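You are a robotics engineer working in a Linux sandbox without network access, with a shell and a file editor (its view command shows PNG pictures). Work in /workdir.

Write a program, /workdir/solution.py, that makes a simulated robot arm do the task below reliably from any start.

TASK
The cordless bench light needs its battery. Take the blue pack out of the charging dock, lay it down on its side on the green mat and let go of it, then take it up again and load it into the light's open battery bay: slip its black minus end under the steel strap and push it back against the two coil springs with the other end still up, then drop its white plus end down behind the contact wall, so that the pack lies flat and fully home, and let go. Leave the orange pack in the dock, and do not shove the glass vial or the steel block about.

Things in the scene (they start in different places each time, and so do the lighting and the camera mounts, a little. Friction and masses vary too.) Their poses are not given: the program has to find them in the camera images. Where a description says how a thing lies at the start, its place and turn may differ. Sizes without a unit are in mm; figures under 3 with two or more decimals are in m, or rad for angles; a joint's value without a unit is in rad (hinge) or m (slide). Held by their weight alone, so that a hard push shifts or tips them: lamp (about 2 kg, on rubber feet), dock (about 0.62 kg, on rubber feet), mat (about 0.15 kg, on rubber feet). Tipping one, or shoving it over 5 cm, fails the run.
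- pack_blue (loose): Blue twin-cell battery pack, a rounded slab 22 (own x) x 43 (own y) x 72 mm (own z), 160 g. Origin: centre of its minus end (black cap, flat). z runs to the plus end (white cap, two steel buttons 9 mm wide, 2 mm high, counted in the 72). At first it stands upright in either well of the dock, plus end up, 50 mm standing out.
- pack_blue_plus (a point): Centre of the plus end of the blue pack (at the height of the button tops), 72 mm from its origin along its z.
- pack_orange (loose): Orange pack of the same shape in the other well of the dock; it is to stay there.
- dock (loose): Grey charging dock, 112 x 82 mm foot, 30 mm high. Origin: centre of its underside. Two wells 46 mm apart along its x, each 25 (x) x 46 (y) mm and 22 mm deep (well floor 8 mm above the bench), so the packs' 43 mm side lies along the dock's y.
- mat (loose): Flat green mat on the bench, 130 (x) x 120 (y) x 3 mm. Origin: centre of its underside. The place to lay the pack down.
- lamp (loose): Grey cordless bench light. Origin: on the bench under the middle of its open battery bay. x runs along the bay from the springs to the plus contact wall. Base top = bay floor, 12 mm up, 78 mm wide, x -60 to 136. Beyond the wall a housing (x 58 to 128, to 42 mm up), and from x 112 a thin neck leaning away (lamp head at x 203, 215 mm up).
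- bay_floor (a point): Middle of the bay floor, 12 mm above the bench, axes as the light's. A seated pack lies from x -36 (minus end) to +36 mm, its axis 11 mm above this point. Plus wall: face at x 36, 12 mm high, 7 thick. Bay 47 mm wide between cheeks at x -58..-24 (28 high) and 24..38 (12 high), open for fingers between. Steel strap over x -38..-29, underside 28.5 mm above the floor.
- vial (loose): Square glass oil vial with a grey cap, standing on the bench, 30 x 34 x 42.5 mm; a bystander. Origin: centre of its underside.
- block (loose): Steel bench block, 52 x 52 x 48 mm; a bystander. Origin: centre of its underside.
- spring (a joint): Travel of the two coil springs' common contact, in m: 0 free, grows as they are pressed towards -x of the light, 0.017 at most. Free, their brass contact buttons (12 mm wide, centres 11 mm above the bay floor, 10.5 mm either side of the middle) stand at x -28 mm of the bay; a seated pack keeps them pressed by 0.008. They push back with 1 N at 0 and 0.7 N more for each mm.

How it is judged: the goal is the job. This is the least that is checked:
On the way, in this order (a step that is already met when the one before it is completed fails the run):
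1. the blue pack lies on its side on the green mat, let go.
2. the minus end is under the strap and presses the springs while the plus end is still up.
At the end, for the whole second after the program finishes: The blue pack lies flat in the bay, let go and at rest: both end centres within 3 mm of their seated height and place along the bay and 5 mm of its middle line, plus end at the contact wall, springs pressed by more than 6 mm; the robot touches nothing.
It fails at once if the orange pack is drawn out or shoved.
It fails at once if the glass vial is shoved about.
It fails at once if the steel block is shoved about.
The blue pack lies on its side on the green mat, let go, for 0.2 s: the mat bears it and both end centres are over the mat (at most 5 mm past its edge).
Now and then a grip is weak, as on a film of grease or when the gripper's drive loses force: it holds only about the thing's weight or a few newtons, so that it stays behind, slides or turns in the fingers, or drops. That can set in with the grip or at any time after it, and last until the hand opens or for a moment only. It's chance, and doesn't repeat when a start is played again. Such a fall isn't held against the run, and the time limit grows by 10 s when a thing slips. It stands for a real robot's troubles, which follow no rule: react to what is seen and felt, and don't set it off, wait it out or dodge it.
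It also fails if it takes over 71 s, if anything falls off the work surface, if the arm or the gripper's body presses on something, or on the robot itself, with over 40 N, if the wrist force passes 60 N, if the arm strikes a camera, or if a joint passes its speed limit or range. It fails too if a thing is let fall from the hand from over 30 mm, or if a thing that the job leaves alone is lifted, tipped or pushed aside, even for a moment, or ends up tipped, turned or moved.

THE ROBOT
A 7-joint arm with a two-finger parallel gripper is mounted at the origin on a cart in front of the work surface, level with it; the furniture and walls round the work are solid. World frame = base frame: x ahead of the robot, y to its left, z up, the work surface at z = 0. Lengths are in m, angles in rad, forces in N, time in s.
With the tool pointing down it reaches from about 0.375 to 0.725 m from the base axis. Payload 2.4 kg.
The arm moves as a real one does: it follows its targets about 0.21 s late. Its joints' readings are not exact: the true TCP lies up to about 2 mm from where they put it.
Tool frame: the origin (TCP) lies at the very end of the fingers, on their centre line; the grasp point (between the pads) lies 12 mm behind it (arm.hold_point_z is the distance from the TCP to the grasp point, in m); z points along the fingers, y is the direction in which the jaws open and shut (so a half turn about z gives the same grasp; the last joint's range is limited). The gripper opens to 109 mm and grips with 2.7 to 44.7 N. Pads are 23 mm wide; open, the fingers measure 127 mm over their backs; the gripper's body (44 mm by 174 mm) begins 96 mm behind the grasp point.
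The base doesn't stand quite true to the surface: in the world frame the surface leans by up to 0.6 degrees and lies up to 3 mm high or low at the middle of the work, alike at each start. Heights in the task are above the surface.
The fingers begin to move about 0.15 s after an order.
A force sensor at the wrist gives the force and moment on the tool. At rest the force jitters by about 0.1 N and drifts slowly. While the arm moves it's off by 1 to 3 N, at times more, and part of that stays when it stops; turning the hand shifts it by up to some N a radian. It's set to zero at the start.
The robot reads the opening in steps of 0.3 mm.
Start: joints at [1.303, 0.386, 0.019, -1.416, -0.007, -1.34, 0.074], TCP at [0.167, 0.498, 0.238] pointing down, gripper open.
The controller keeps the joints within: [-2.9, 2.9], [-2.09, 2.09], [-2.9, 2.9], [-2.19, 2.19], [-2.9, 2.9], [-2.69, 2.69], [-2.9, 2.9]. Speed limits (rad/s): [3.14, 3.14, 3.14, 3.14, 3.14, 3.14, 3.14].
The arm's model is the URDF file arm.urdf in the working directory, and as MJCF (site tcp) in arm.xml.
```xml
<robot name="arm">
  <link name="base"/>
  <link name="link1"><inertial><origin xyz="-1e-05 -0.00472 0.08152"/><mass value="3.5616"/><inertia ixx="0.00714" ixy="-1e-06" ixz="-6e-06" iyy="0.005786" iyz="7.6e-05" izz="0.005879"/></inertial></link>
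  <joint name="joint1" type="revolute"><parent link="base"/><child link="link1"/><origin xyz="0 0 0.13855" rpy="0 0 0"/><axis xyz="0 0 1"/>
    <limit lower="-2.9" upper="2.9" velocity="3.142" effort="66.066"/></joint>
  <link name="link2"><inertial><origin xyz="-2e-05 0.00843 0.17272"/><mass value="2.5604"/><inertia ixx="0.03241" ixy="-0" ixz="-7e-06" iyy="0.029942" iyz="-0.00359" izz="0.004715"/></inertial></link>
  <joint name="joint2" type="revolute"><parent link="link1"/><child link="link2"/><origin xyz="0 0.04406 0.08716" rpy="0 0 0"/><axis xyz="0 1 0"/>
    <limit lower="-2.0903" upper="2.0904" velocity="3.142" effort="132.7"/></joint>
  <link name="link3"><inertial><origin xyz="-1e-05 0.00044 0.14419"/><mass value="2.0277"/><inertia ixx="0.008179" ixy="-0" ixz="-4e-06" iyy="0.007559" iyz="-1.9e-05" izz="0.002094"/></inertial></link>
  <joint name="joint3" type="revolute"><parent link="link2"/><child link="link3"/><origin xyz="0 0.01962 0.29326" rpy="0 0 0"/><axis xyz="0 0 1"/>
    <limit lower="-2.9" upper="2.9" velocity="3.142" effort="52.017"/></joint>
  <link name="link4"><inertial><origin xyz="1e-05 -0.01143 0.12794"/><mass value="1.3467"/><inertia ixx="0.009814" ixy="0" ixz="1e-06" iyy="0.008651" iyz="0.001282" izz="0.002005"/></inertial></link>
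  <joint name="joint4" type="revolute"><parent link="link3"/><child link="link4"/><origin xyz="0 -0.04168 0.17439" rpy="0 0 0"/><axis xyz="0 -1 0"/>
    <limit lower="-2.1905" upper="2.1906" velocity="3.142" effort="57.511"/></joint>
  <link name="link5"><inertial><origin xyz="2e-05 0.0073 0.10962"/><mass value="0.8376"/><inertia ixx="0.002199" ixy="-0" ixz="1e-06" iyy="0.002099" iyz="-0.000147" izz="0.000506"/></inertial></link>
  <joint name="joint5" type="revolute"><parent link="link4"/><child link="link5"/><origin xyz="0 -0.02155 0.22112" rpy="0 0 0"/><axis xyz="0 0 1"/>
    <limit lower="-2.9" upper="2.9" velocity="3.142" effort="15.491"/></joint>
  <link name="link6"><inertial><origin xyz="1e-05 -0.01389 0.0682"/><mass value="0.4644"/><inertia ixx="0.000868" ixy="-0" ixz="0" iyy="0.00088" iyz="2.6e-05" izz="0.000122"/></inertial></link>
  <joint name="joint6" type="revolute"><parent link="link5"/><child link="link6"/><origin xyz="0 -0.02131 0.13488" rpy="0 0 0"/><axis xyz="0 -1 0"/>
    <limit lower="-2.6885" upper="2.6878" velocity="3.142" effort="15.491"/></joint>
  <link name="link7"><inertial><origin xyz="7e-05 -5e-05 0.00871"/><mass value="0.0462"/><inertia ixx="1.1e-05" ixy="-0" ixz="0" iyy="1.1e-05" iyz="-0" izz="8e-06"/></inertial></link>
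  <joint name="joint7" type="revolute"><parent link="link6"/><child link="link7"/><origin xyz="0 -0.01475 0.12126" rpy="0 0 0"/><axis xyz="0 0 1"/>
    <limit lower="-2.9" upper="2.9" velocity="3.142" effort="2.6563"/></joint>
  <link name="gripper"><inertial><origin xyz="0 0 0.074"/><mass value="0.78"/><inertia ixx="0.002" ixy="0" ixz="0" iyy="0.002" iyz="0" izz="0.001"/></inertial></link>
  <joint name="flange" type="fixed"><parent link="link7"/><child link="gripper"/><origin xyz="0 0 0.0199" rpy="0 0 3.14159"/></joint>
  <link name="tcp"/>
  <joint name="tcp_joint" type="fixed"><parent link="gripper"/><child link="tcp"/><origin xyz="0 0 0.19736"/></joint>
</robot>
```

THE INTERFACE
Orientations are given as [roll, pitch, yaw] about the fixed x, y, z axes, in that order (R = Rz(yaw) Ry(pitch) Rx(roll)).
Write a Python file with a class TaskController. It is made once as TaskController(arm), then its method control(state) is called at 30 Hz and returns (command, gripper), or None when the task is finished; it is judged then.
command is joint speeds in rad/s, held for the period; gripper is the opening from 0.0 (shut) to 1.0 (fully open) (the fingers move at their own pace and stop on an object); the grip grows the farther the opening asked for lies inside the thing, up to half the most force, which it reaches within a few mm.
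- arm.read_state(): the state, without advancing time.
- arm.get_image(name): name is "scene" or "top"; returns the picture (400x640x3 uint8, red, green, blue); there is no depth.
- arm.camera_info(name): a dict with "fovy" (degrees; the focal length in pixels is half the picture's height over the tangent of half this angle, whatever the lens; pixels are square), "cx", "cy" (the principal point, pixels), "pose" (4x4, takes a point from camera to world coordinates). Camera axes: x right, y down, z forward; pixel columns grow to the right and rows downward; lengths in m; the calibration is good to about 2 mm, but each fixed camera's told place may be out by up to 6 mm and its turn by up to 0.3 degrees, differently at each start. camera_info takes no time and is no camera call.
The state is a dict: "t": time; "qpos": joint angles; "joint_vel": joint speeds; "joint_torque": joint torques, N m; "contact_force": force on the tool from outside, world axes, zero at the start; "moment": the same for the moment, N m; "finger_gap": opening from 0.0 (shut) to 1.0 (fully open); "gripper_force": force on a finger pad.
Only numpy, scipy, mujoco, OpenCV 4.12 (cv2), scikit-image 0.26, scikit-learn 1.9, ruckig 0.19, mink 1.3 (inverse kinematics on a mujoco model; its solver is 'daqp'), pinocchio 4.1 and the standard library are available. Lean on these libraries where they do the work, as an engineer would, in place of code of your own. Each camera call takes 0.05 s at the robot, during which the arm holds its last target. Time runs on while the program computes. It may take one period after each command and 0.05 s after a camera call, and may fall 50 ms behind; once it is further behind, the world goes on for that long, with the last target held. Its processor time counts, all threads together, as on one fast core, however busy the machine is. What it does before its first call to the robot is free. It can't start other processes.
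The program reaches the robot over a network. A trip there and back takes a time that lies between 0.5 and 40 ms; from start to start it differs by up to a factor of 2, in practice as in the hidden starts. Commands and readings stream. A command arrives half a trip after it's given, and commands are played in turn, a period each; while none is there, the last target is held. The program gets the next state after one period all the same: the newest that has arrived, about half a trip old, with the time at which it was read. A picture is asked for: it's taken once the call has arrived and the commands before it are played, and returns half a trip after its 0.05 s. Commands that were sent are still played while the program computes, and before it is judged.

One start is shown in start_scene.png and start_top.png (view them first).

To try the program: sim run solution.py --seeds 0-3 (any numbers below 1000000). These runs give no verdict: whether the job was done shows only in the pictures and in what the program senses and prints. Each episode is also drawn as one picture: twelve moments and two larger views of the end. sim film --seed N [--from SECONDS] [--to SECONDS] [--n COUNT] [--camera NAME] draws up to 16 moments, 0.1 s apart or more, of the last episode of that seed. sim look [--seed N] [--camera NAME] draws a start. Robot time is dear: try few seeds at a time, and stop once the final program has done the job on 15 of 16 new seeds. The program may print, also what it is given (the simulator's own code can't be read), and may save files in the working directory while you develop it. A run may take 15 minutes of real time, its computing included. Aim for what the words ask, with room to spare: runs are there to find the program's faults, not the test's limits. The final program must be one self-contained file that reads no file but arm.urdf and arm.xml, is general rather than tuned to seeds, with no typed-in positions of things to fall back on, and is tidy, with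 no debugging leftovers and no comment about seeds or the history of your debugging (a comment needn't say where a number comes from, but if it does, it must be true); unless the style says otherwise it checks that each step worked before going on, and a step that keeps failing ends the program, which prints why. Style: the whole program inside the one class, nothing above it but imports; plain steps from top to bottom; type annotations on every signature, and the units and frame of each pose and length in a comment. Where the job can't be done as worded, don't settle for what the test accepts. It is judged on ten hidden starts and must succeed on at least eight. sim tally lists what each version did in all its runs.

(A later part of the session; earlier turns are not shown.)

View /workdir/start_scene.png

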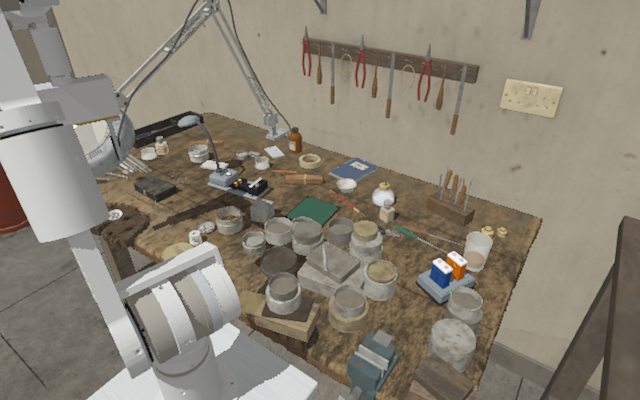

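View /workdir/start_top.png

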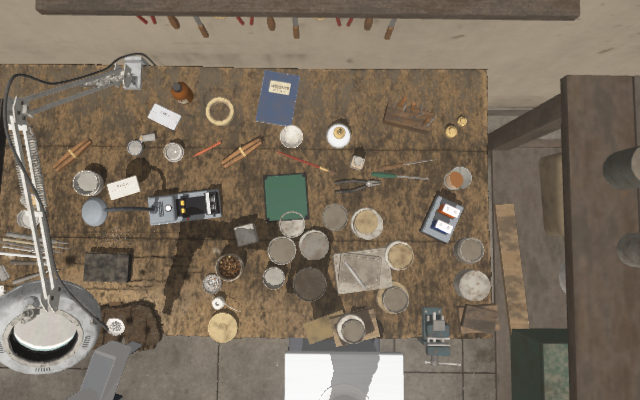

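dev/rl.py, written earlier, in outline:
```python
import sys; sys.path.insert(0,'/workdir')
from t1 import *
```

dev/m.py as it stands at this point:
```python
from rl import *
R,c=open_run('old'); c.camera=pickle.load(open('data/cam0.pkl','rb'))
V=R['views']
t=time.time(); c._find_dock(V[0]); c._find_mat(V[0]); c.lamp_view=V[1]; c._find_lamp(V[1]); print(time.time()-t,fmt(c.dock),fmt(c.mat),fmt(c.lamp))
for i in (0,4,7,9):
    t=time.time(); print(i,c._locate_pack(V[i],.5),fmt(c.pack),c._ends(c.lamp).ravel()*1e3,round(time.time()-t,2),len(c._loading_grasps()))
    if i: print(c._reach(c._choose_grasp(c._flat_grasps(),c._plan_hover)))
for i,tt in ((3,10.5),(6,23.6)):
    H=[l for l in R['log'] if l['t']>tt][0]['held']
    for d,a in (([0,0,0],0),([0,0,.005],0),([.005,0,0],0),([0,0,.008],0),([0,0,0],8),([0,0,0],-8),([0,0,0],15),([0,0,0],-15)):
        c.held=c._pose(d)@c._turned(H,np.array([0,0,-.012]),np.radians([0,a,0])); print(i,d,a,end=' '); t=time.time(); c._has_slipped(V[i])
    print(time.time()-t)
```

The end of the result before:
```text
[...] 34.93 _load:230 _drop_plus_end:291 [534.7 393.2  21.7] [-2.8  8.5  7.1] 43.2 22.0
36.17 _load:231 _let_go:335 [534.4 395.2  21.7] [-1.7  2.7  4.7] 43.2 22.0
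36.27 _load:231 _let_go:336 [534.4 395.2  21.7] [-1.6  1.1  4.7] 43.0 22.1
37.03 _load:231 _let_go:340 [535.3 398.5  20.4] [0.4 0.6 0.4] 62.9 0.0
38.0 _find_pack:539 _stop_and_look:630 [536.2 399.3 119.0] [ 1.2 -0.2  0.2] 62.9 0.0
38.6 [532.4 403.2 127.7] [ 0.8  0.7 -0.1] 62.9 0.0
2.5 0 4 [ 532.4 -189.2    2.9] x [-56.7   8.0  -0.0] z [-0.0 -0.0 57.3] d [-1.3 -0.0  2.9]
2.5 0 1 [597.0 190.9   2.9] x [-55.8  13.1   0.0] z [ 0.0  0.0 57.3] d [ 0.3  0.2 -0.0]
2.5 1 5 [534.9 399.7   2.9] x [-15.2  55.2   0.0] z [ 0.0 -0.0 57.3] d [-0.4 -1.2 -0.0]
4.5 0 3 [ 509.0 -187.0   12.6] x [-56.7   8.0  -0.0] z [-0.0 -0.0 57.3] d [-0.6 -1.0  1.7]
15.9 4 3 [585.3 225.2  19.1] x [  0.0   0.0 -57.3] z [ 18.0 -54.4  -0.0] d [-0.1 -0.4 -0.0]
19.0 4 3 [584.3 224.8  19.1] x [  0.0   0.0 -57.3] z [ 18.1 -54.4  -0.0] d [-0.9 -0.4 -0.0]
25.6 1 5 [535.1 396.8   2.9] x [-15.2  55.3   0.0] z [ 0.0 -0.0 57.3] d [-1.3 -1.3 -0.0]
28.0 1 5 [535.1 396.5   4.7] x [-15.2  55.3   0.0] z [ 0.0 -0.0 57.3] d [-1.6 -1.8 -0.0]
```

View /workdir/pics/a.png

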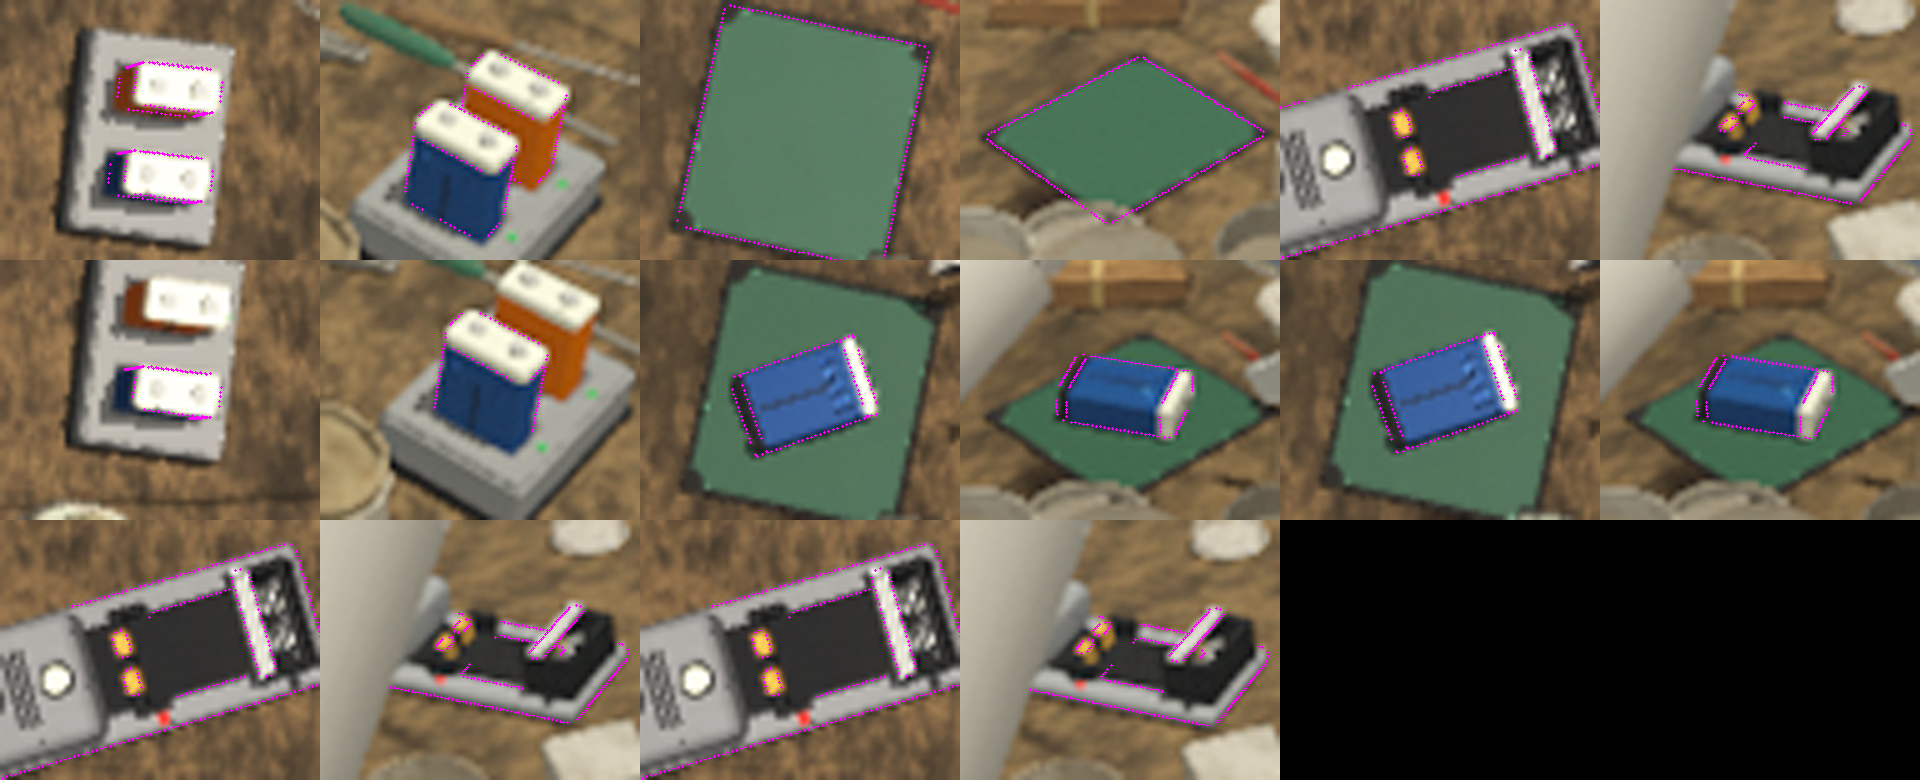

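```bash
cd /workdir; python dev/rl.py 1 t 27.5 37.2 3 | cut -c1-150; python dev/rl.py 0 t 29.5 37.2 4| cut -c1-150; cat > dev/m.py <<'E'
from rl import *
for sd in (0,1):
    R,c=open_run(sd)
    for v in R['views']:
        if 'err' in v: print(sd,round(v['t'],1),v['tool'][:3,3]*1e3,v['err']*1e3)
E
python dev/m.py
```

```text
27.50 ['_lower:330'] [-13.7   5.5  17.0] e [-0.2  0.2 -2.7] F [ 0.4 -0.6 -2.1] M [ 0.2 11.9 -1.6] 43.2 22.1
27.60 ['_lower:330'] [-13.9   5.3  17.1] e [-0.1  0.4 -3.3] F [ 0.4 -0.8 -2.2] M [ 0.1 12.9 -0.4] 43.2 22.1
27.70 ['_lower:330'] [-13.9   5.1  17.1] e [-0.1  0.6 -3.9] F [ 0.4 -0.8 -2.1] M [-0.2 11.7 -1.0] 43.2 22.1
27.80 ['_lower:330'] [-13.9   4.3  17.1] e [-0.1  0.6 -3.8] F [ 0.3 -0.5 -2.1] M [-0.2 11.3 -1.0] 43.2 22.1
27.90 ['_lower:330'] [-14.0   2.8  17.0] e [-0.0  0.4 -3.1] F [ 0.4 -0.8 -2.2] M [-0.1 11.6 -0.4] 43.2 22.1
28.00 ['_hook_under_strap:249'] [-13.6   0.0  17.1] e [-0.1  0.3 -2.7] F [ 0.7 -0.3  0.5] M [11.4  8.6 -2.2] 43.2 22.1
28.10 ['_hook_under_strap:249'] [-13.3  -0.4  17.1] e [-0.4  0.4 -2.1] F [1.2 0.1 3.4] M [34.8  1.0 -3.1] 43.2 22.1
28.20 ['_hook_under_strap:249'] [-13.2  -0.7  17.1] e [-0.6  0.4 -1.4] F [1.5 0.7 4.9] M [45.8 -2.0 -4.7] 43.2 22.1
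28.30 ['_hook_under_strap:249'] [-13.2  -1.0  17.1] e [-0.9  0.4 -0.4] F [1.6 0.7 5.7] M [50.0 -9.9 -4.8] 43.2 22.2
28.40 ['_hook_under_strap:249'] [-13.2  -0.9  17.1] e [-1.2  0.5  0.6] F [1.6 0.7 5.7] M [ 50.6 -10.3  -4.2] 43.2 22.2
28.50 ['_hook_under_strap:249'] [-13.3  -0.9  17.1] e [-1.3  0.5  1.6] F [ 2.7 -0.3  5.9] M [ 26.4 -31.6  -5.3] 43.2 22.2
28.60 ['_hook_under_strap:249'] [-14.2  -0.8  16.9] e [-0.6  0.6  2.3] F [ 1.9 -0.8  5.2] M [ 10.1 -20.4  -4.4] 43.2 22.1
28.70 ['_hook_under_strap:249'] [-14.6  -0.7  16.8] e [-0.3  0.7  2.5] F [ 1.8 -0.8  3.8] M [  7.8 -14.9  -2.8] 43.2 22.1
28.80 ['_hook_under_strap:249'] [-15.2  -0.4  16.6] e [0.3 0.6 2.3] F [ 1.5 -1.5  2.1] M [-7.1 -4.6 -1.1] 43.2 22.1
28.90 ['_rest:896'] [-15.7  -0.3  16.5] e [0.7 0.0 2.3] F [ 1.0 -1.5  0.6] M [-12.1   5.6   0.0] 43.2 22.1
29.00 ['_rest:896'] [-16.0  -0.2  16.5] e [ 1.0 -0.3  2.2] F [ 0.7 -1.6 -0.1] M [-9.6 10.4 -0.1] 43.2 22.1
29.10 ['_rest:896'] [-16.1  -0.0  16.4] e [ 1.0 -0.5  2.1] F [ 0.6 -1.3 -1.0] M [-7.0 14.3 -1.6] 43.2 22.1
29.20 ['_rest:896'] [-16.1   0.0  16.4] e [ 1.1 -1.1  2.0] F [ 0.7 -1.2 -1.4] M [-6.5 11.2 -1.3] 43.2 22.1
29.30 ['_hook_under_strap:250'] [-16.1   0.1  16.4] e [ 1.0 -1.9  1.9] F [ 0.6 -0.9 -2.0] M [-3.0 11.3 -1.1] 43.2 22.1
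29.40 ['_hook_under_strap:250'] [-15.8   0.6  16.4] e [ 0.8 -1.8  1.5] F [ 0.8 -0.8 -2.3] M [-0.7 11.0 -1.3] 43.2 22.1
29.50 ['_hook_under_strap:250'] [-15.5   1.1  16.4] e [ 0.5 -1.6  0.9] F [ 0.7 -0.8 -2.2] M [-0.3  9.7 -1.1] 43.2 22.1
29.60 ['_hook_under_strap:250'] [-15.4   1.5  16.4] e [ 0.4 -1.4  0.5] F [ 0.5 -1.0 -2.0] M [-0.1 10.0 -0.3] 43.2 22.1
29.70 ['_hook_under_strap:256'] [-15.4   1.7  16.4] e [ 0.4 -1.3  0.3] F [ 0.5 -0.9 -2.2] M [-0.2 10.5 -1.0] 43.2 22.1
29.80 ['_hook_under_strap:256'] [-15.5   1.9  16.4] e [ 0.1 -1.2  0.1] F [ 0.4 -0.8 -2.1] M [-0.4 10.6 -0.9] 43.2 22.1
29.90 ['_hook_under_strap:256'] [-15.5   1.9  16.4] e [-0.7 -1.2 -0.0] F [ 0.5 -0.8 -2.1] M [-0.8 10.8 -1.3] 43.2 22.1
30.00 ['_hook_under_strap:256'] [-15.7   1.9  16.4] e [-1.6 -0.8 -0.2] F [ 0.5 -1.0 -2.2] M [-0.8 10.5 -1.0] 43.2 22.1
30.10 ['_hook_under_strap:256'] [-16.4   2.0  16.3] e [-2.1 -0.4 -0.3] F [ 0.7 -0.6 -2.1] M [-0.1 10.3 -0.4] 43.2 22.1
30.20 ['_hook_under_strap:256'] [-17.3   2.1  16.1] e [-2.5 -0.1 -0.5] F [ 0.6 -0.6 -2.3] M [ 0.9 10.7 -0.7] 43.2 22.1
30.30 ['_hook_under_strap:256'] [-18.2   2.3  16.0] e [-2.8  0.3 -0.7] F [ 0.7 -0.9 -2.0] M [ 0.4 10.5 -0.3] 43.2 22.1
30.40 ['_hook_under_strap:256'] [-19.4   2.4  15.8] e [-2.9  0.5 -0.8] F [ 0.8 -1.0 -2.2] M [-0.7  9.5 -2.1] 43.2 22.1
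30.50 ['_hook_under_strap:256'] [-20.6   2.5  15.6] e [-2.9  0.6 -1.0] F [ 0.6 -1.0 -2.1] M [ 0.3  8.7 -0.8] 43.2 22.1
30.60 ['_hook_under_strap:256'] [-21.8   2.7  15.4] e [-3.0  0.7 -1.2] F [ 0.6 -1.1 -2.0] M [ 0.1  9.6 -0.5] 43.2 22.1
30.70 ['_hook_under_strap:256'] [-22.9   2.8  15.2] e [-3.0  0.9 -1.4] F [ 0.8 -0.7 -2.1] M [ 0.5  4.8 -0.7] 43.2 22.1
30.80 ['_hook_under_strap:256'] [-23.2   2.9  15.1] e [-4.0  0.9 -1.5] F [ 1.8 -0.6 -1.8] M [  2.8 -16.7   0.6] 43.2 22.1
30.90 ['_hook_under_strap:256'] [-23.9   3.0  14.9] e [-4.5  1.0 -1.6] F [ 2.1 -0.5 -1.6] M [  6.4 -24.3  -1.2] 43.2 22.1
31.00 ['_hook_under_strap:256'] [-24.7   2.9  14.7] e [-4.9  1.0 -1.6] F [ 2.4 -0.4 -1.5] M [  9.1 -35.9   0.8] 43.2 22.1
31.10 ['_hook_under_strap:256'] [-25.8   2.9  14.6] e [-5.1  1.0 -1.6] F [ 3.2 -0.9 -1.7] M [  4.0 -50.4   1.6] 43.2 22.1
31.20 ['_hook_under_strap:256'] [-27.0   2.9  14.3] e [-5.1  0.9 -1.7] F [ 4.4 -1.1 -1.4] M [ -5.4 -69.5   2.8] 43.2 22.1
31.30 ['_hook_under_strap:256'] [-28.2   3.0  14.1] e [-5.2  0.8 -1.7] F [ 4.8 -1.4 -1.5] M [-12.9 -84.5   4.0] 43.2 22.1
31.40 ['_hook_under_strap:256'] [-29.4   2.9  13.9] e [-5.2  0.8 -1.7] F [ 5.5 -1.5 -1.1] M [ -21.4 -101.9    6.0] 43.2 22.1
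31.50 ['_hook_under_strap:256'] [-30.4   2.8  13.8] e [-5.4  0.8 -1.6] F [ 6.2 -1.6 -0.6] M [ -22.9 -113.9    6.4] 43.2 22.1
31.60 ['_hook_under_strap:256'] [-31.1   2.8  13.6] e [-6.0  0.8 -1.6] F [ 6.6 -1.7 -0.9] M [ -24.1 -123.0    7.4] 43.2 22.1
31.70 ['_hook_under_strap:256'] [-31.7   2.8  13.4] e [-6.6  0.8 -1.7] F [ 7.0 -1.5 -0.6] M [ -25.1 -132.4    7.3] 43.2 22.1
31.80 ['_hook_under_strap:256'] [-32.4   2.8  13.3] e [-7.2  0.7 -1.7] F [ 7.5 -1.8 -0.6] M [ -26.8 -142.6    7.7] 43.2 22.1
31.90 ['_hook_under_strap:256'] [-33.0   2.7  13.1] e [-7.8  0.7 -1.7] F [ 7.8 -1.8 -0.7] M [ -27.0 -150.4    7.9] 43.2 22.1
32.00 ['_hook_under_strap:256'] [-33.7   2.7  13.0] e [-8.3  0.7 -1.8] F [ 8.4 -1.9 -0.5] M [ -29.7 -160.8    8.5] 43.2 22.1
32.10 ['_hook_under_strap:256'] [-34.3   2.7  12.8] e [-8.9  0.7 -1.8] F [ 8.8 -2.0 -0.7] M [ -30.7 -169.8    8.9] 43.2 22.1
32.20 ['_hook_under_strap:256'] [-35.0   2.7  12.6] e [-9.5  0.7 -1.9] F [ 9.1 -2.0 -0.4] M [ -31.0 -178.1   10.8] 43.2 22.1
32.30 ['_hook_under_strap:256'] [-35.6   2.7  12.5] e [-10.1   0.6  -1.9] F [ 9.5 -2.2 -0.3] M [ -32.5 -186.8   10.5] 43.2 22.1
32.40 ['_hook_under_strap:256'] [-36.3   2.7  12.3] e [-10.5   0.6  -1.9] F [10.0 -2.3 -0.5] M [ -33.6 -196.5   10.7] 43.2 22.1
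32.50 ['_hook_under_strap:258'] [-37.0   2.6  12.1] e [-9.8  0.4 -1.8] F [10.2 -1.8 -0.1] M [ -25.5 -196.5    8.5] 43.2 22.1
32.60 ['_hook_under_strap:258'] [-38.7   2.5  11.9] e [-8.2 -0.1 -1.5] F [ 8.9 -1.2 -0.3] M [  -9.0 -175.6    5.0] 43.2 22.1
32.70 ['_drop_plus_end:282'] [-39.5   2.5  11.8] e [-7.4 -0.1 -1.4] F [ 9.1 -1.0  0.3] M [  -7.5 -175.5    4.7] 43.2 22.1
32.80 ['_drop_plus_end:282'] [-39.6   2.5  11.8] e [-7.2 -0.2 -1.6] F [ 9.3 -1.0  0.3] M [  -8.4 -178.0    4.3] 43.2 22.1
32.90 ['_drop_plus_end:282'] [-39.9   2.3  11.7] e [-6.9 -0.2 -1.8] F [ 9.6 -1.7  0.8] M [ -19.7 -180.2    5.9] 43.2 22.1
33.00 ['_drop_plus_end:282'] [-40.4   2.1  11.4] e [-6.3 -0.3 -2.1] F [ 9.7 -2.1  1.6] M [ -35.5 -184.4    8.1] 43.2 22.1
33.10 ['_drop_plus_end:282'] [-40.4   2.1  10.8] e [-6.2 -0.3 -2.4] F [ 9.6 -2.1  1.2] M [ -35.9 -183.9    7.7] 43.2 22.1
33.20 ['_drop_plus_end:282'] [-40.5   2.0  10.1] e [-6.2 -0.3 -2.5] F [ 9.4 -2.3  1.4] M [ -35.6 -182.3    8.0] 43.2 22.1
33.30 ['_drop_plus_end:282'] [-40.5   1.8   9.2] e [-6.2 -0.4 -2.4] F [ 9.3 -2.5  1.4] M [ -32.3 -181.0    8.1] 43.2 22.1
33.40 ['_drop_plus_end:282'] [-40.5   1.6   8.3] e [-6.2 -0.6 -2.3] F [ 9.3 -2.0  0.5] M [ -31.5 -180.2    7.9] 43.2 22.1
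33.50 ['_drop_plus_end:282'] [-40.6   1.4   7.3] e [-6.1 -0.6 -2.2] F [ 9.4 -1.9  1.2] M [ -30.5 -179.7    9.3] 43.2 22.1
33.60 ['_drop_plus_end:282'] [-40.7   1.2   6.4] e [-6.0 -0.7 -2.0] F [ 9.4 -1.8  0.5] M [ -28.8 -179.1    8.6] 43.2 22.1
33.70 ['_drop_plus_end:282'] [-40.8   1.1   5.4] e [-5.9 -0.7 -1.9] F [ 9.6 -2.2  1.0] M [ -27.6 -177.1    9.1] 43.2 22.1
33.80 ['_drop_plus_end:282'] [-40.9   0.9   4.4] e [-5.9 -0.8 -1.8] F [ 9.1 -2.1  0.2] M [ -26.5 -177.3   11.2] 43.2 22.1
33.90 ['_drop_plus_end:282'] [-41.0   0.7   3.4] e [-5.8 -0.8 -1.6] F [ 8.9 -1.8  0.2] M [ -25.7 -176.0   12.5] 43.2 22.1
34.00 ['_drop_plus_end:282'] [-41.0   0.6   2.4] e [-5.8 -0.9 -1.1] F [ 8.4 -1.8  0.1] M [ -24.3 -176.4   13.3] 43.2 22.1
34.10 ['_drop_plus_end:282'] [-40.9   0.4   1.6] e [-5.9 -1.0 -0.5] F [ 8.9 -1.7 -0.4] M [ -24.3 -176.2   15.1] 43.2 22.1
34.20 ['_drop_plus_end:283'] [-40.9   0.3   1.1] e [-6.0 -1.1 -0.0] F [ 8.7 -1.6 -0.4] M [ -22.5 -176.8   15.5] 43.2 22.0
34.30 ['_drop_plus_end:283'] [-40.9   0.2   0.8] e [-6.0 -1.1  0.2] F [ 8.6 -1.5 -0.3] M [ -22.4 -178.0   16.5] 43.2 22.0
34.40 ['_drop_plus_end:283'] [-41.0   0.2   0.6] e [-6.0 -1.1  0.0] F [ 8.6 -1.6 -0.6] M [ -20.2 -179.9   15.9] 43.2 22.0
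34.50 ['_drop_plus_end:283'] [-41.0   0.2   0.6] e [-5.9 -1.1 -0.5] F [ 8.7 -1.7  0.0] M [ -17.4 -178.7   16.0] 43.2 22.1
34.60 ['_drop_plus_end:283'] [-41.1   0.2   0.5] e [-5.9 -1.1 -1.1] F [ 8.7 -1.2  0.8] M [ -11.0 -176.7   12.3] 43.2 22.1
34.70 ['_drop_plus_end:283'] [-41.1   0.1   0.5] e [-5.9 -1.1 -1.8] F [ 8.8 -0.7  2.8] M [   2.4 -173.0   10.7] 43.2 22.1
34.80 ['_drop_plus_end:283'] [-41.1   0.1   0.5] e [-5.9 -1.1 -2.4] F [ 8.8 -0.2  4.6] M [  17.2 -167.4    9.3] 43.2 22.1
34.90 ['_drop_plus_end:284'] [-41.1   0.1   0.4] e [-5.9 -1.1 -2.4] F [8.9 0.2 6.5] M [  31.8 -161.9    7.0] 43.2 22.0
35.00 ['_drop_plus_end:291'] [-41.1   0.1   0.4] e [-5.8 -1.1 -2.3] F [8.8 0.6 7.7] M [  40.5 -157.3    6.0] 43.2 22.0
35.10 ['_drop_plus_end:291'] [-41.1   0.1   0.4] e [-5.5 -1.1 -2.3] F [9.0 0.7 8.1] M [  45.4 -155.5    4.5] 43.2 22.0
35.20 ['_drop_plus_end:291'] [-41.1   0.1   0.3] e [-4.7 -1.1 -2.2] F [8.7 0.9 8.3] M [  49.7 -149.6    4.0] 43.2 22.0
35.30 ['_drop_plus_end:291'] [-41.1   0.1   0.3] e [-3.6 -1.1 -2.0] F [8.4 1.1 8.2] M [  53.4 -142.8    4.5] 43.2 22.0
35.40 ['_drop_plus_end:291'] [-41.1   0.2   0.2] e [-2.4 -1.1 -1.8] F [7.8 1.1 7.6] M [  50.4 -131.2    5.8] 43.2 22.0
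35.50 ['_drop_plus_end:291'] [-41.1   0.3   0.2] e [-1.3 -1.0 -1.7] F [6.7 1.0 7.2] M [  47.3 -120.9    3.8] 43.2 22.0
35.60 ['_drop_plus_end:291'] [-40.7   0.3   0.1] e [-0.4 -0.9 -1.5] F [6.5 0.8 6.5] M [  43.4 -115.4    1.8] 43.2 22.1
35.70 ['_drop_plus_end:291'] [-40.1   0.3   0.1] e [ 0.1 -0.9 -1.3] F [6.1 0.6 6.1] M [  40.1 -110.4    1.7] 43.2 22.1
35.80 ['_drop_plus_end:291'] [-39.4   0.3   0.0] e [ 0.6 -0.9 -1.2] F [6.0 0.5 5.3] M [  34.9 -106.1    2.5] 43.2 22.1
35.90 ['_drop_plus_end:291'] [-39.2   0.4  -0.0] e [ 1.6 -0.8 -1.0] F [5.2 0.6 4.9] M [ 36.8 -90.9   4.1] 43.2 22.1
36.00 ['_drop_plus_end:291'] [-39.2   0.4  -0.2] e [ 2.8 -0.8 -0.8] F [4.3 1.4 6.1] M [ 54.2 -72.2   3.6] 43.2 22.0
36.10 ['_drop_plus_end:291'] [-39.2   0.5  -0.3] e [ 4.0 -0.8 -0.6] F [3.6 1.2 5.3] M [ 46.0 -61.0   6.1] 43.2 22.0
36.20 ['_let_go:335'] [-39.2   0.6  -0.4] e [ 4.3 -0.8 -0.6] F [2.7 0.9 4.6] M [ 36.0 -45.7  10.7] 43.2 22.0
36.30 ['_let_go:336'] [-39.2   0.6  -0.5] e [ 4.3 -0.8 -0.5] F [1.4 1.7 5.5] M [ 56.4 -14.5   7.2] 43.0 22.0
36.40 ['_let_go:336'] [-39.2   0.6  -0.5] e [ 4.3 -0.7 -0.5] F [0.6 2.1 6.0] M [67.2  0.9  8.1] 43.0 22.0
36.50 ['_let_go:336'] [-39.2   0.6  -0.5] e [ 4.3 -0.7 -0.5] F [0.6 2.1 5.9] M [67.6  1.6  8.0] 43.0 22.0
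36.60 ['_let_go:336'] [-39.3   0.6  -0.5] e [ 4.4 -0.7 -0.5] F [0.4 2.1 5.9] M [67.9  3.2  5.0] 43.0 22.1
36.70 ['_let_go:336'] [-38.5  -0.4  -0.4] e [3.6 1.0 0.5] F [-0.3 -0.1  0.6] M [ 3.9 -7.9 -1.8] 46.5 0.0
36.80 ['_set_gap:892'] [-38.2  -0.7  -0.3] e [3.4 1.3 0.7] F [ 0.6 -0.4  0.1] M [  0.1 -11.5  -1.2] 53.7 0.0
36.90 ['_set_gap:892'] [-37.6  -0.7  -0.3] e [2.8 1.3 0.7] F [ 0.5 -0.4  0.3] M [  0.5 -13.1  -0.5] 60.8 0.0
37.00 ['_set_gap:892'] [-36.6  -0.8  -0.2] e [1.7 1.0 0.7] F [ 0.5 -0.6  0.5] M [ -0.7 -12.0  -1.0] 62.6 0.0
37.10 ['_let_go:340'] [-35.6  -0.9  -0.2] e [0.7 0.7 1.6] F [ 0.7 -0.8  0.3] M [ -0.5 -12.0  -1.5] 62.9 0.0
37.20 ['_let_go:340'] [-34.7  -1.0  -0.1] e [0.0 0.4 7.2] F [ 0.8 -0.9  0.1] M [  0.4 -13.3  -0.7] 62.9 0.0
29.51 ['_hook_under_strap:249'] [-16.3   0.0  16.5] e [ 1.3 -0.2  2.0] F [-0.1  0.9 -0.2] M [ 6.3 15.3  1.4] 43.0 22.3
29.64 ['_rest:896'] [-16.5   0.3  16.4] e [ 1.5 -0.2  1.8] F [ 0.2  0.2 -1.8] M [ 0.7 10.6  0.4] 43.0 22.3
29.77 ['_rest:896'] [-15.9   0.8  16.4] e [ 0.9 -0.2  1.2] F [ 0.4  0.3 -1.4] M [0.9 9.9 0.6] 43.0 22.3
29.91 ['_rest:896'] [-15.4   1.1  16.4] e [ 0.4 -0.3  0.9] F [ 0.3  0.1 -1.8] M [-0.2  8.7  0.3] 43.0 22.3
30.04 ['_rest:896'] [-15.3   1.2  16.4] e [ 0.3 -0.2  0.8] F [ 0.0  0.2 -1.5] M [-0.0 10.3  1.5] 43.0 22.3
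30.18 ['_hook_under_strap:256'] [-15.3   1.3  16.5] e [ 0.1 -0.1  0.7] F [ 0.2  0.1 -1.5] M [ 1.7  9.1 -0.4] 43.0 22.3
30.31 ['_hook_under_strap:256'] [-15.3   1.4  16.4] e [-0.6 -0.0  0.6] F [ 0.2  0.1 -1.5] M [ 0.4 10.8  0.2] 43.0 22.3
30.44 ['_hook_under_strap:256'] [-15.7   1.4  16.4] e [-1.6 -0.0  0.4] F [ 0.1 -0.1 -1.5] M [ 0.4  9.9 -1.1] 43.0 22.3
30.57 ['_hook_under_strap:256'] [-16.7   1.5  16.2] e [-2.3  0.1  0.2] F [-0.2 -0.1 -1.6] M [1.9 9.1 0.2] 43.0 22.3
30.71 ['_hook_under_strap:256'] [-18.0   1.6  16.0] e [-2.6  0.1  0.1] F [ 0.2  0.3 -1.5] M [ 0.4  8.5 -0.8] 43.0 22.3
30.84 ['_hook_under_strap:256'] [-19.5   1.7  15.8] e [-2.7  0.2 -0.1] F [ 0.3  0.0 -1.4] M [ 1.2  9.1 -0.1] 43.0 22.3
30.98 ['_hook_under_strap:256'] [-21.1   1.8  15.5] e [-2.8  0.2 -0.3] F [ 0.0  0.3 -1.3] M [ 1.4  8.1 -0.0] 43.0 22.3
31.11 ['_hook_under_strap:256'] [-22.6   1.9  15.2] e [-3.0  0.3 -0.4] F [ 0.1  0.1 -1.6] M [2.5 2.5 1.1] 43.0 22.3
31.24 ['_hook_under_strap:256'] [-22.7   2.0  15.2] e [-4.4  0.6 -0.7] F [ 1.3  0.3 -1.4] M [  6.6 -11.0  -0.2] 43.0 22.3
31.38 ['_hook_under_strap:256'] [-24.2   2.2  14.9] e [-4.6  0.4 -0.9] F [ 2.0 -0.1 -1.6] M [ -3.2 -34.0   0.0] 43.0 22.3
31.51 ['_hook_under_strap:256'] [-25.8   2.4  14.6] e [-4.7  0.4 -1.1] F [ 3.1 -0.0 -1.1] M [ -8.3 -56.3   1.3] 43.0 22.3
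31.64 ['_hook_under_strap:256'] [-27.3   2.5  14.4] e [-4.8  0.3 -1.3] F [ 4.1 -0.2 -1.3] M [-10.0 -76.5   1.6] 43.0 22.3
31.77 ['_hook_under_strap:256'] [-28.8   2.7  14.1] e [-5.0  0.2 -1.5] F [ 5.1 -0.6 -1.4] M [-12.0 -98.2   1.9] 43.0 22.3
31.91 ['_hook_under_strap:256'] [-30.1   2.9  13.9] e [-5.3  0.2 -1.7] F [ 5.7 -0.6 -1.7] M [ -10.2 -116.7    2.2] 43.0 22.3
32.04 ['_hook_under_strap:256'] [-31.1   3.0  13.7] e [-6.0  0.1 -1.9] F [ 6.7 -0.7 -1.6] M [ -13.6 -130.6    2.7] 43.0 22.3
32.17 ['_hook_under_strap:256'] [-32.1   3.2  13.5] e [-6.6  0.0 -2.1] F [ 7.0 -0.6 -1.2] M [ -15.4 -144.3    2.9] 43.0 22.3
32.31 ['_hook_under_strap:256'] [-33.1   3.3  13.3] e [-7.3 -0.0 -2.4] F [ 7.6 -1.2 -1.9] M [ -17.3 -158.6    3.1] 43.0 22.3
32.44 ['_hook_under_strap:256'] [-34.0   3.5  13.1] e [-7.9 -0.1 -2.6] F [ 8.3 -0.7 -1.5] M [ -20.3 -173.3    3.8] 43.0 22.3
32.58 ['_hook_under_strap:256'] [-35.0   3.6  12.9] e [-8.6 -0.2 -2.8] F [ 8.8 -0.9 -1.5] M [ -22.1 -186.8    3.3] 43.0 22.3
32.71 ['_hook_under_strap:256'] [-36.0   3.8  12.7] e [-9.2 -0.3 -3.1] F [ 9.4 -1.1 -1.6] M [ -22.6 -199.2    4.0] 43.0 22.3
32.84 ['_hook_under_strap:258'] [-37.1   3.9  12.5] e [-8.6 -0.5 -3.1] F [ 9.4 -0.8 -1.7] M [ -18.2 -203.6    2.6] 43.0 22.3
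32.98 ['_drop_plus_end:282'] [-39.1   4.0  12.2] e [-6.7 -0.8 -3.0] F [ 7.9  0.0 -1.6] M [  -1.6 -170.2    1.1] 43.0 22.3
33.11 ['_drop_plus_end:282'] [-39.5   4.0  12.1] e [-6.2 -0.8 -3.0] F [ 8.4  0.1 -1.2] M [  -0.3 -174.4    0.7] 43.0 22.3
33.24 ['_drop_plus_end:282'] [-40.2   3.8  12.0] e [-5.4 -0.8 -3.3] F [ 8.9 -0.8 -0.2] M [ -12.3 -178.7    2.6] 43.0 22.3
33.38 ['_drop_plus_end:282'] [-40.5   3.7  11.5] e [-5.0 -0.8 -3.9] F [ 8.8 -0.5  0.2] M [ -12.7 -183.8    0.7] 43.0 22.3
33.51 ['_drop_plus_end:282'] [-40.6   3.6  10.7] e [-5.0 -0.9 -4.1] F [ 8.9 -0.2  0.3] M [ -12.4 -182.0    0.8] 43.0 22.3
33.64 ['_drop_plus_end:282'] [-40.6   3.5   9.5] e [-5.0 -0.9 -4.2] F [ 8.7 -0.8  0.4] M [ -12.1 -177.8    1.3] 43.0 22.3
33.77 ['_drop_plus_end:282'] [-40.7   3.4   8.3] e [-4.9 -0.9 -4.2] F [ 8.5 -0.8  0.7] M [ -10.9 -176.2   -0.2] 43.0 22.3
33.91 ['_drop_plus_end:282'] [-40.8   3.3   7.0] e [-4.8 -0.8 -4.1] F [ 8.2 -0.7  1.2] M [  -9.9 -172.3    0.1] 43.0 22.3
34.04 ['_drop_plus_end:282'] [-40.9   3.2   5.7] e [-4.7 -0.8 -4.1] F [ 8.2 -0.7  1.4] M [  -9.6 -169.8    1.2] 43.0 22.3
34.17 ['_drop_plus_end:282'] [-41.0   3.1   4.4] e [-4.6 -0.8 -4.0] F [ 7.8 -0.3  0.9] M [ -10.0 -168.4    1.5] 43.0 22.3
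34.31 ['_drop_plus_end:282'] [-41.1   2.8   3.0] e [-4.5 -0.8 -3.6] F [ 8.1 -0.3  0.1] M [ -12.6 -169.3    1.7] 43.0 22.3
34.44 ['_drop_plus_end:282'] [-41.2   2.6   1.9] e [-4.5 -0.9 -2.8] F [ 7.8 -0.6 -0.1] M [ -13.0 -168.9    2.9] 43.0 22.3
34.58 ['_drop_plus_end:283'] [-41.3   2.4   1.1] e [-4.6 -0.9 -2.2] F [ 7.7 -0.6 -0.0] M [ -14.0 -171.3    3.5] 43.0 22.3
34.71 ['_drop_plus_end:283'] [-41.3   2.4   0.8] e [-4.6 -0.9 -2.1] F [ 7.9 -0.6 -0.0] M [ -12.3 -171.3    3.0] 43.0 22.3
34.84 ['_drop_plus_end:283'] [-41.3   2.4   0.7] e [-4.5 -0.8 -2.5] F [ 8.0 -0.5  0.0] M [ -11.9 -172.3    2.7] 43.0 22.3
34.98 ['_drop_plus_end:283'] [-41.3   2.2   0.6] e [-4.5 -0.9 -3.2] F [ 7.8 -0.4 -0.0] M [ -10.0 -170.7    1.6] 43.0 22.3
35.11 ['_drop_plus_end:283'] [-41.4   1.5   0.6] e [-4.5 -1.0 -3.4] F [ 8.0 -0.6 -0.1] M [  -9.3 -171.8    1.2] 43.0 22.3
35.24 ['_drop_plus_end:283'] [-41.4   0.8   0.5] e [-4.4 -1.1 -3.6] F [ 7.9 -0.4  0.1] M [  -7.8 -172.5    1.9] 43.0 22.3
35.38 ['_drop_plus_end:283'] [-41.6  -0.0   0.5] e [-4.3 -1.3 -3.6] F [ 8.3 -0.4  0.2] M [  -8.1 -173.1    2.9] 43.0 22.3
35.51 ['_drop_plus_end:283'] [-41.5  -0.2   0.4] e [-4.3 -1.3 -4.4] F [7.5 0.6 3.9] M [  20.0 -142.2   -2.1] 43.0 22.3
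35.64 ['_drop_plus_end:284'] [-41.6  -0.2   0.4] e [-4.3 -1.2 -4.6] F [6.9 1.2 7.0] M [  42.7 -120.0   -5.8] 43.0 22.3
35.77 ['_drop_plus_end:291'] [-41.6  -0.2   0.3] e [-4.2 -1.2 -4.6] F [6.7 1.7 8.3] M [  53.4 -108.7   -7.6] 43.0 22.3
35.91 ['_drop_plus_end:291'] [-41.5  -0.2   0.3] e [-3.5 -1.2 -4.5] F [6.3 1.8 8.6] M [  56.9 -104.5   -7.2] 43.0 22.3
36.04 ['_drop_plus_end:291'] [-41.5  -0.2   0.3] e [-2.1 -1.2 -4.2] F [5.8 2.0 8.7] M [ 58.8 -95.0  -7.2] 43.0 22.3
36.17 ['_drop_plus_end:291'] [-41.3  -0.1   0.2] e [-0.7 -1.2 -4.0] F [5.0 2.1 8.4] M [ 60.0 -84.1  -8.4] 43.0 22.3
36.31 ['_drop_plus_end:291'] [-40.5  -0.0   0.1] e [ 0.1 -1.1 -3.8] F [4.4 2.0 7.9] M [ 61.4 -75.7  -6.1] 43.0 22.3
36.44 ['_drop_plus_end:291'] [-39.6   0.0   0.0] e [ 0.7 -1.0 -3.6] F [3.9 2.2 7.2] M [ 59.7 -69.6  -6.8] 43.0 22.3
36.58 ['_let_go:335'] [-39.4   0.1  -0.1] e [ 1.4 -0.9 -3.5] F [2.3 2.4 7.0] M [ 64.8 -39.0  -5.3] 43.0 22.3
36.71 ['_let_go:336'] [-39.5   0.2  -0.3] e [ 1.4 -0.9 -3.5] F [1.3 2.6 6.7] M [ 64.4 -29.0  -3.9] 43.0 22.3
36.84 ['_let_go:336'] [-39.5   0.3  -0.4] e [ 1.4 -0.9 -3.5] F [1.1 2.5 6.5] M [ 62.7 -28.3  -2.7] 43.0 22.3
36.98 ['_let_go:336'] [-39.5   0.3  -0.4] e [ 1.4 -0.9 -3.5] F [1.2 2.5 6.5] M [ 62.8 -28.0  -1.6] 43.0 22.3
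37.11 ['_set_gap:892'] [-39.9  -1.3  -0.4] e [ 1.8  0.7 -1.8] F [-0.3  0.1 -0.3] M [  1.2 -12.2   0.4] 48.9 0.0
0 2.6 [534.5 -89.7 120.9] [0.0 0.0 0.0]
0 4.8 [ 537.6 -223.8  104.6] [ 0.0 -0.0 -0.0]
0 11.5 [574.9 173.0  88.6] [-0.1  0.1  0.2]
0 16.5 [588.8 103.3  68.9] [0.1 0.3 0.4]
0 19.6 [571.5 185.1  53.6] [-0.0  0.5 -0.3]
0 26.3 [538.9 417.1  67.7] [0.6 0.1 0.3]
0 39.0 [530.4 395.7 127.8] [0.4 0.0 0.6]
1 2.5 [493.3 -55.6 120.9] [0.0 0.0 0.0]
1 4.5 [ 511.1 -185.7  104.2] [ 0.1 -0.1  0.0]
1 11.0 [602.6 171.8  89.0] [-0.1  0.2 -0.4]
1 15.9 [622.7 106.3  69.7] [-0.0  0.2  0.5]
1 19.0 [598.0 188.4  53.7] [-0.0  0.7  0.0]
1 25.6 [527.6 426.0  67.6] [ 0.5 -0.2  0.1]
1 38.6 [532.6 403.2 127.8] [0.2 0.1 0.3]
```

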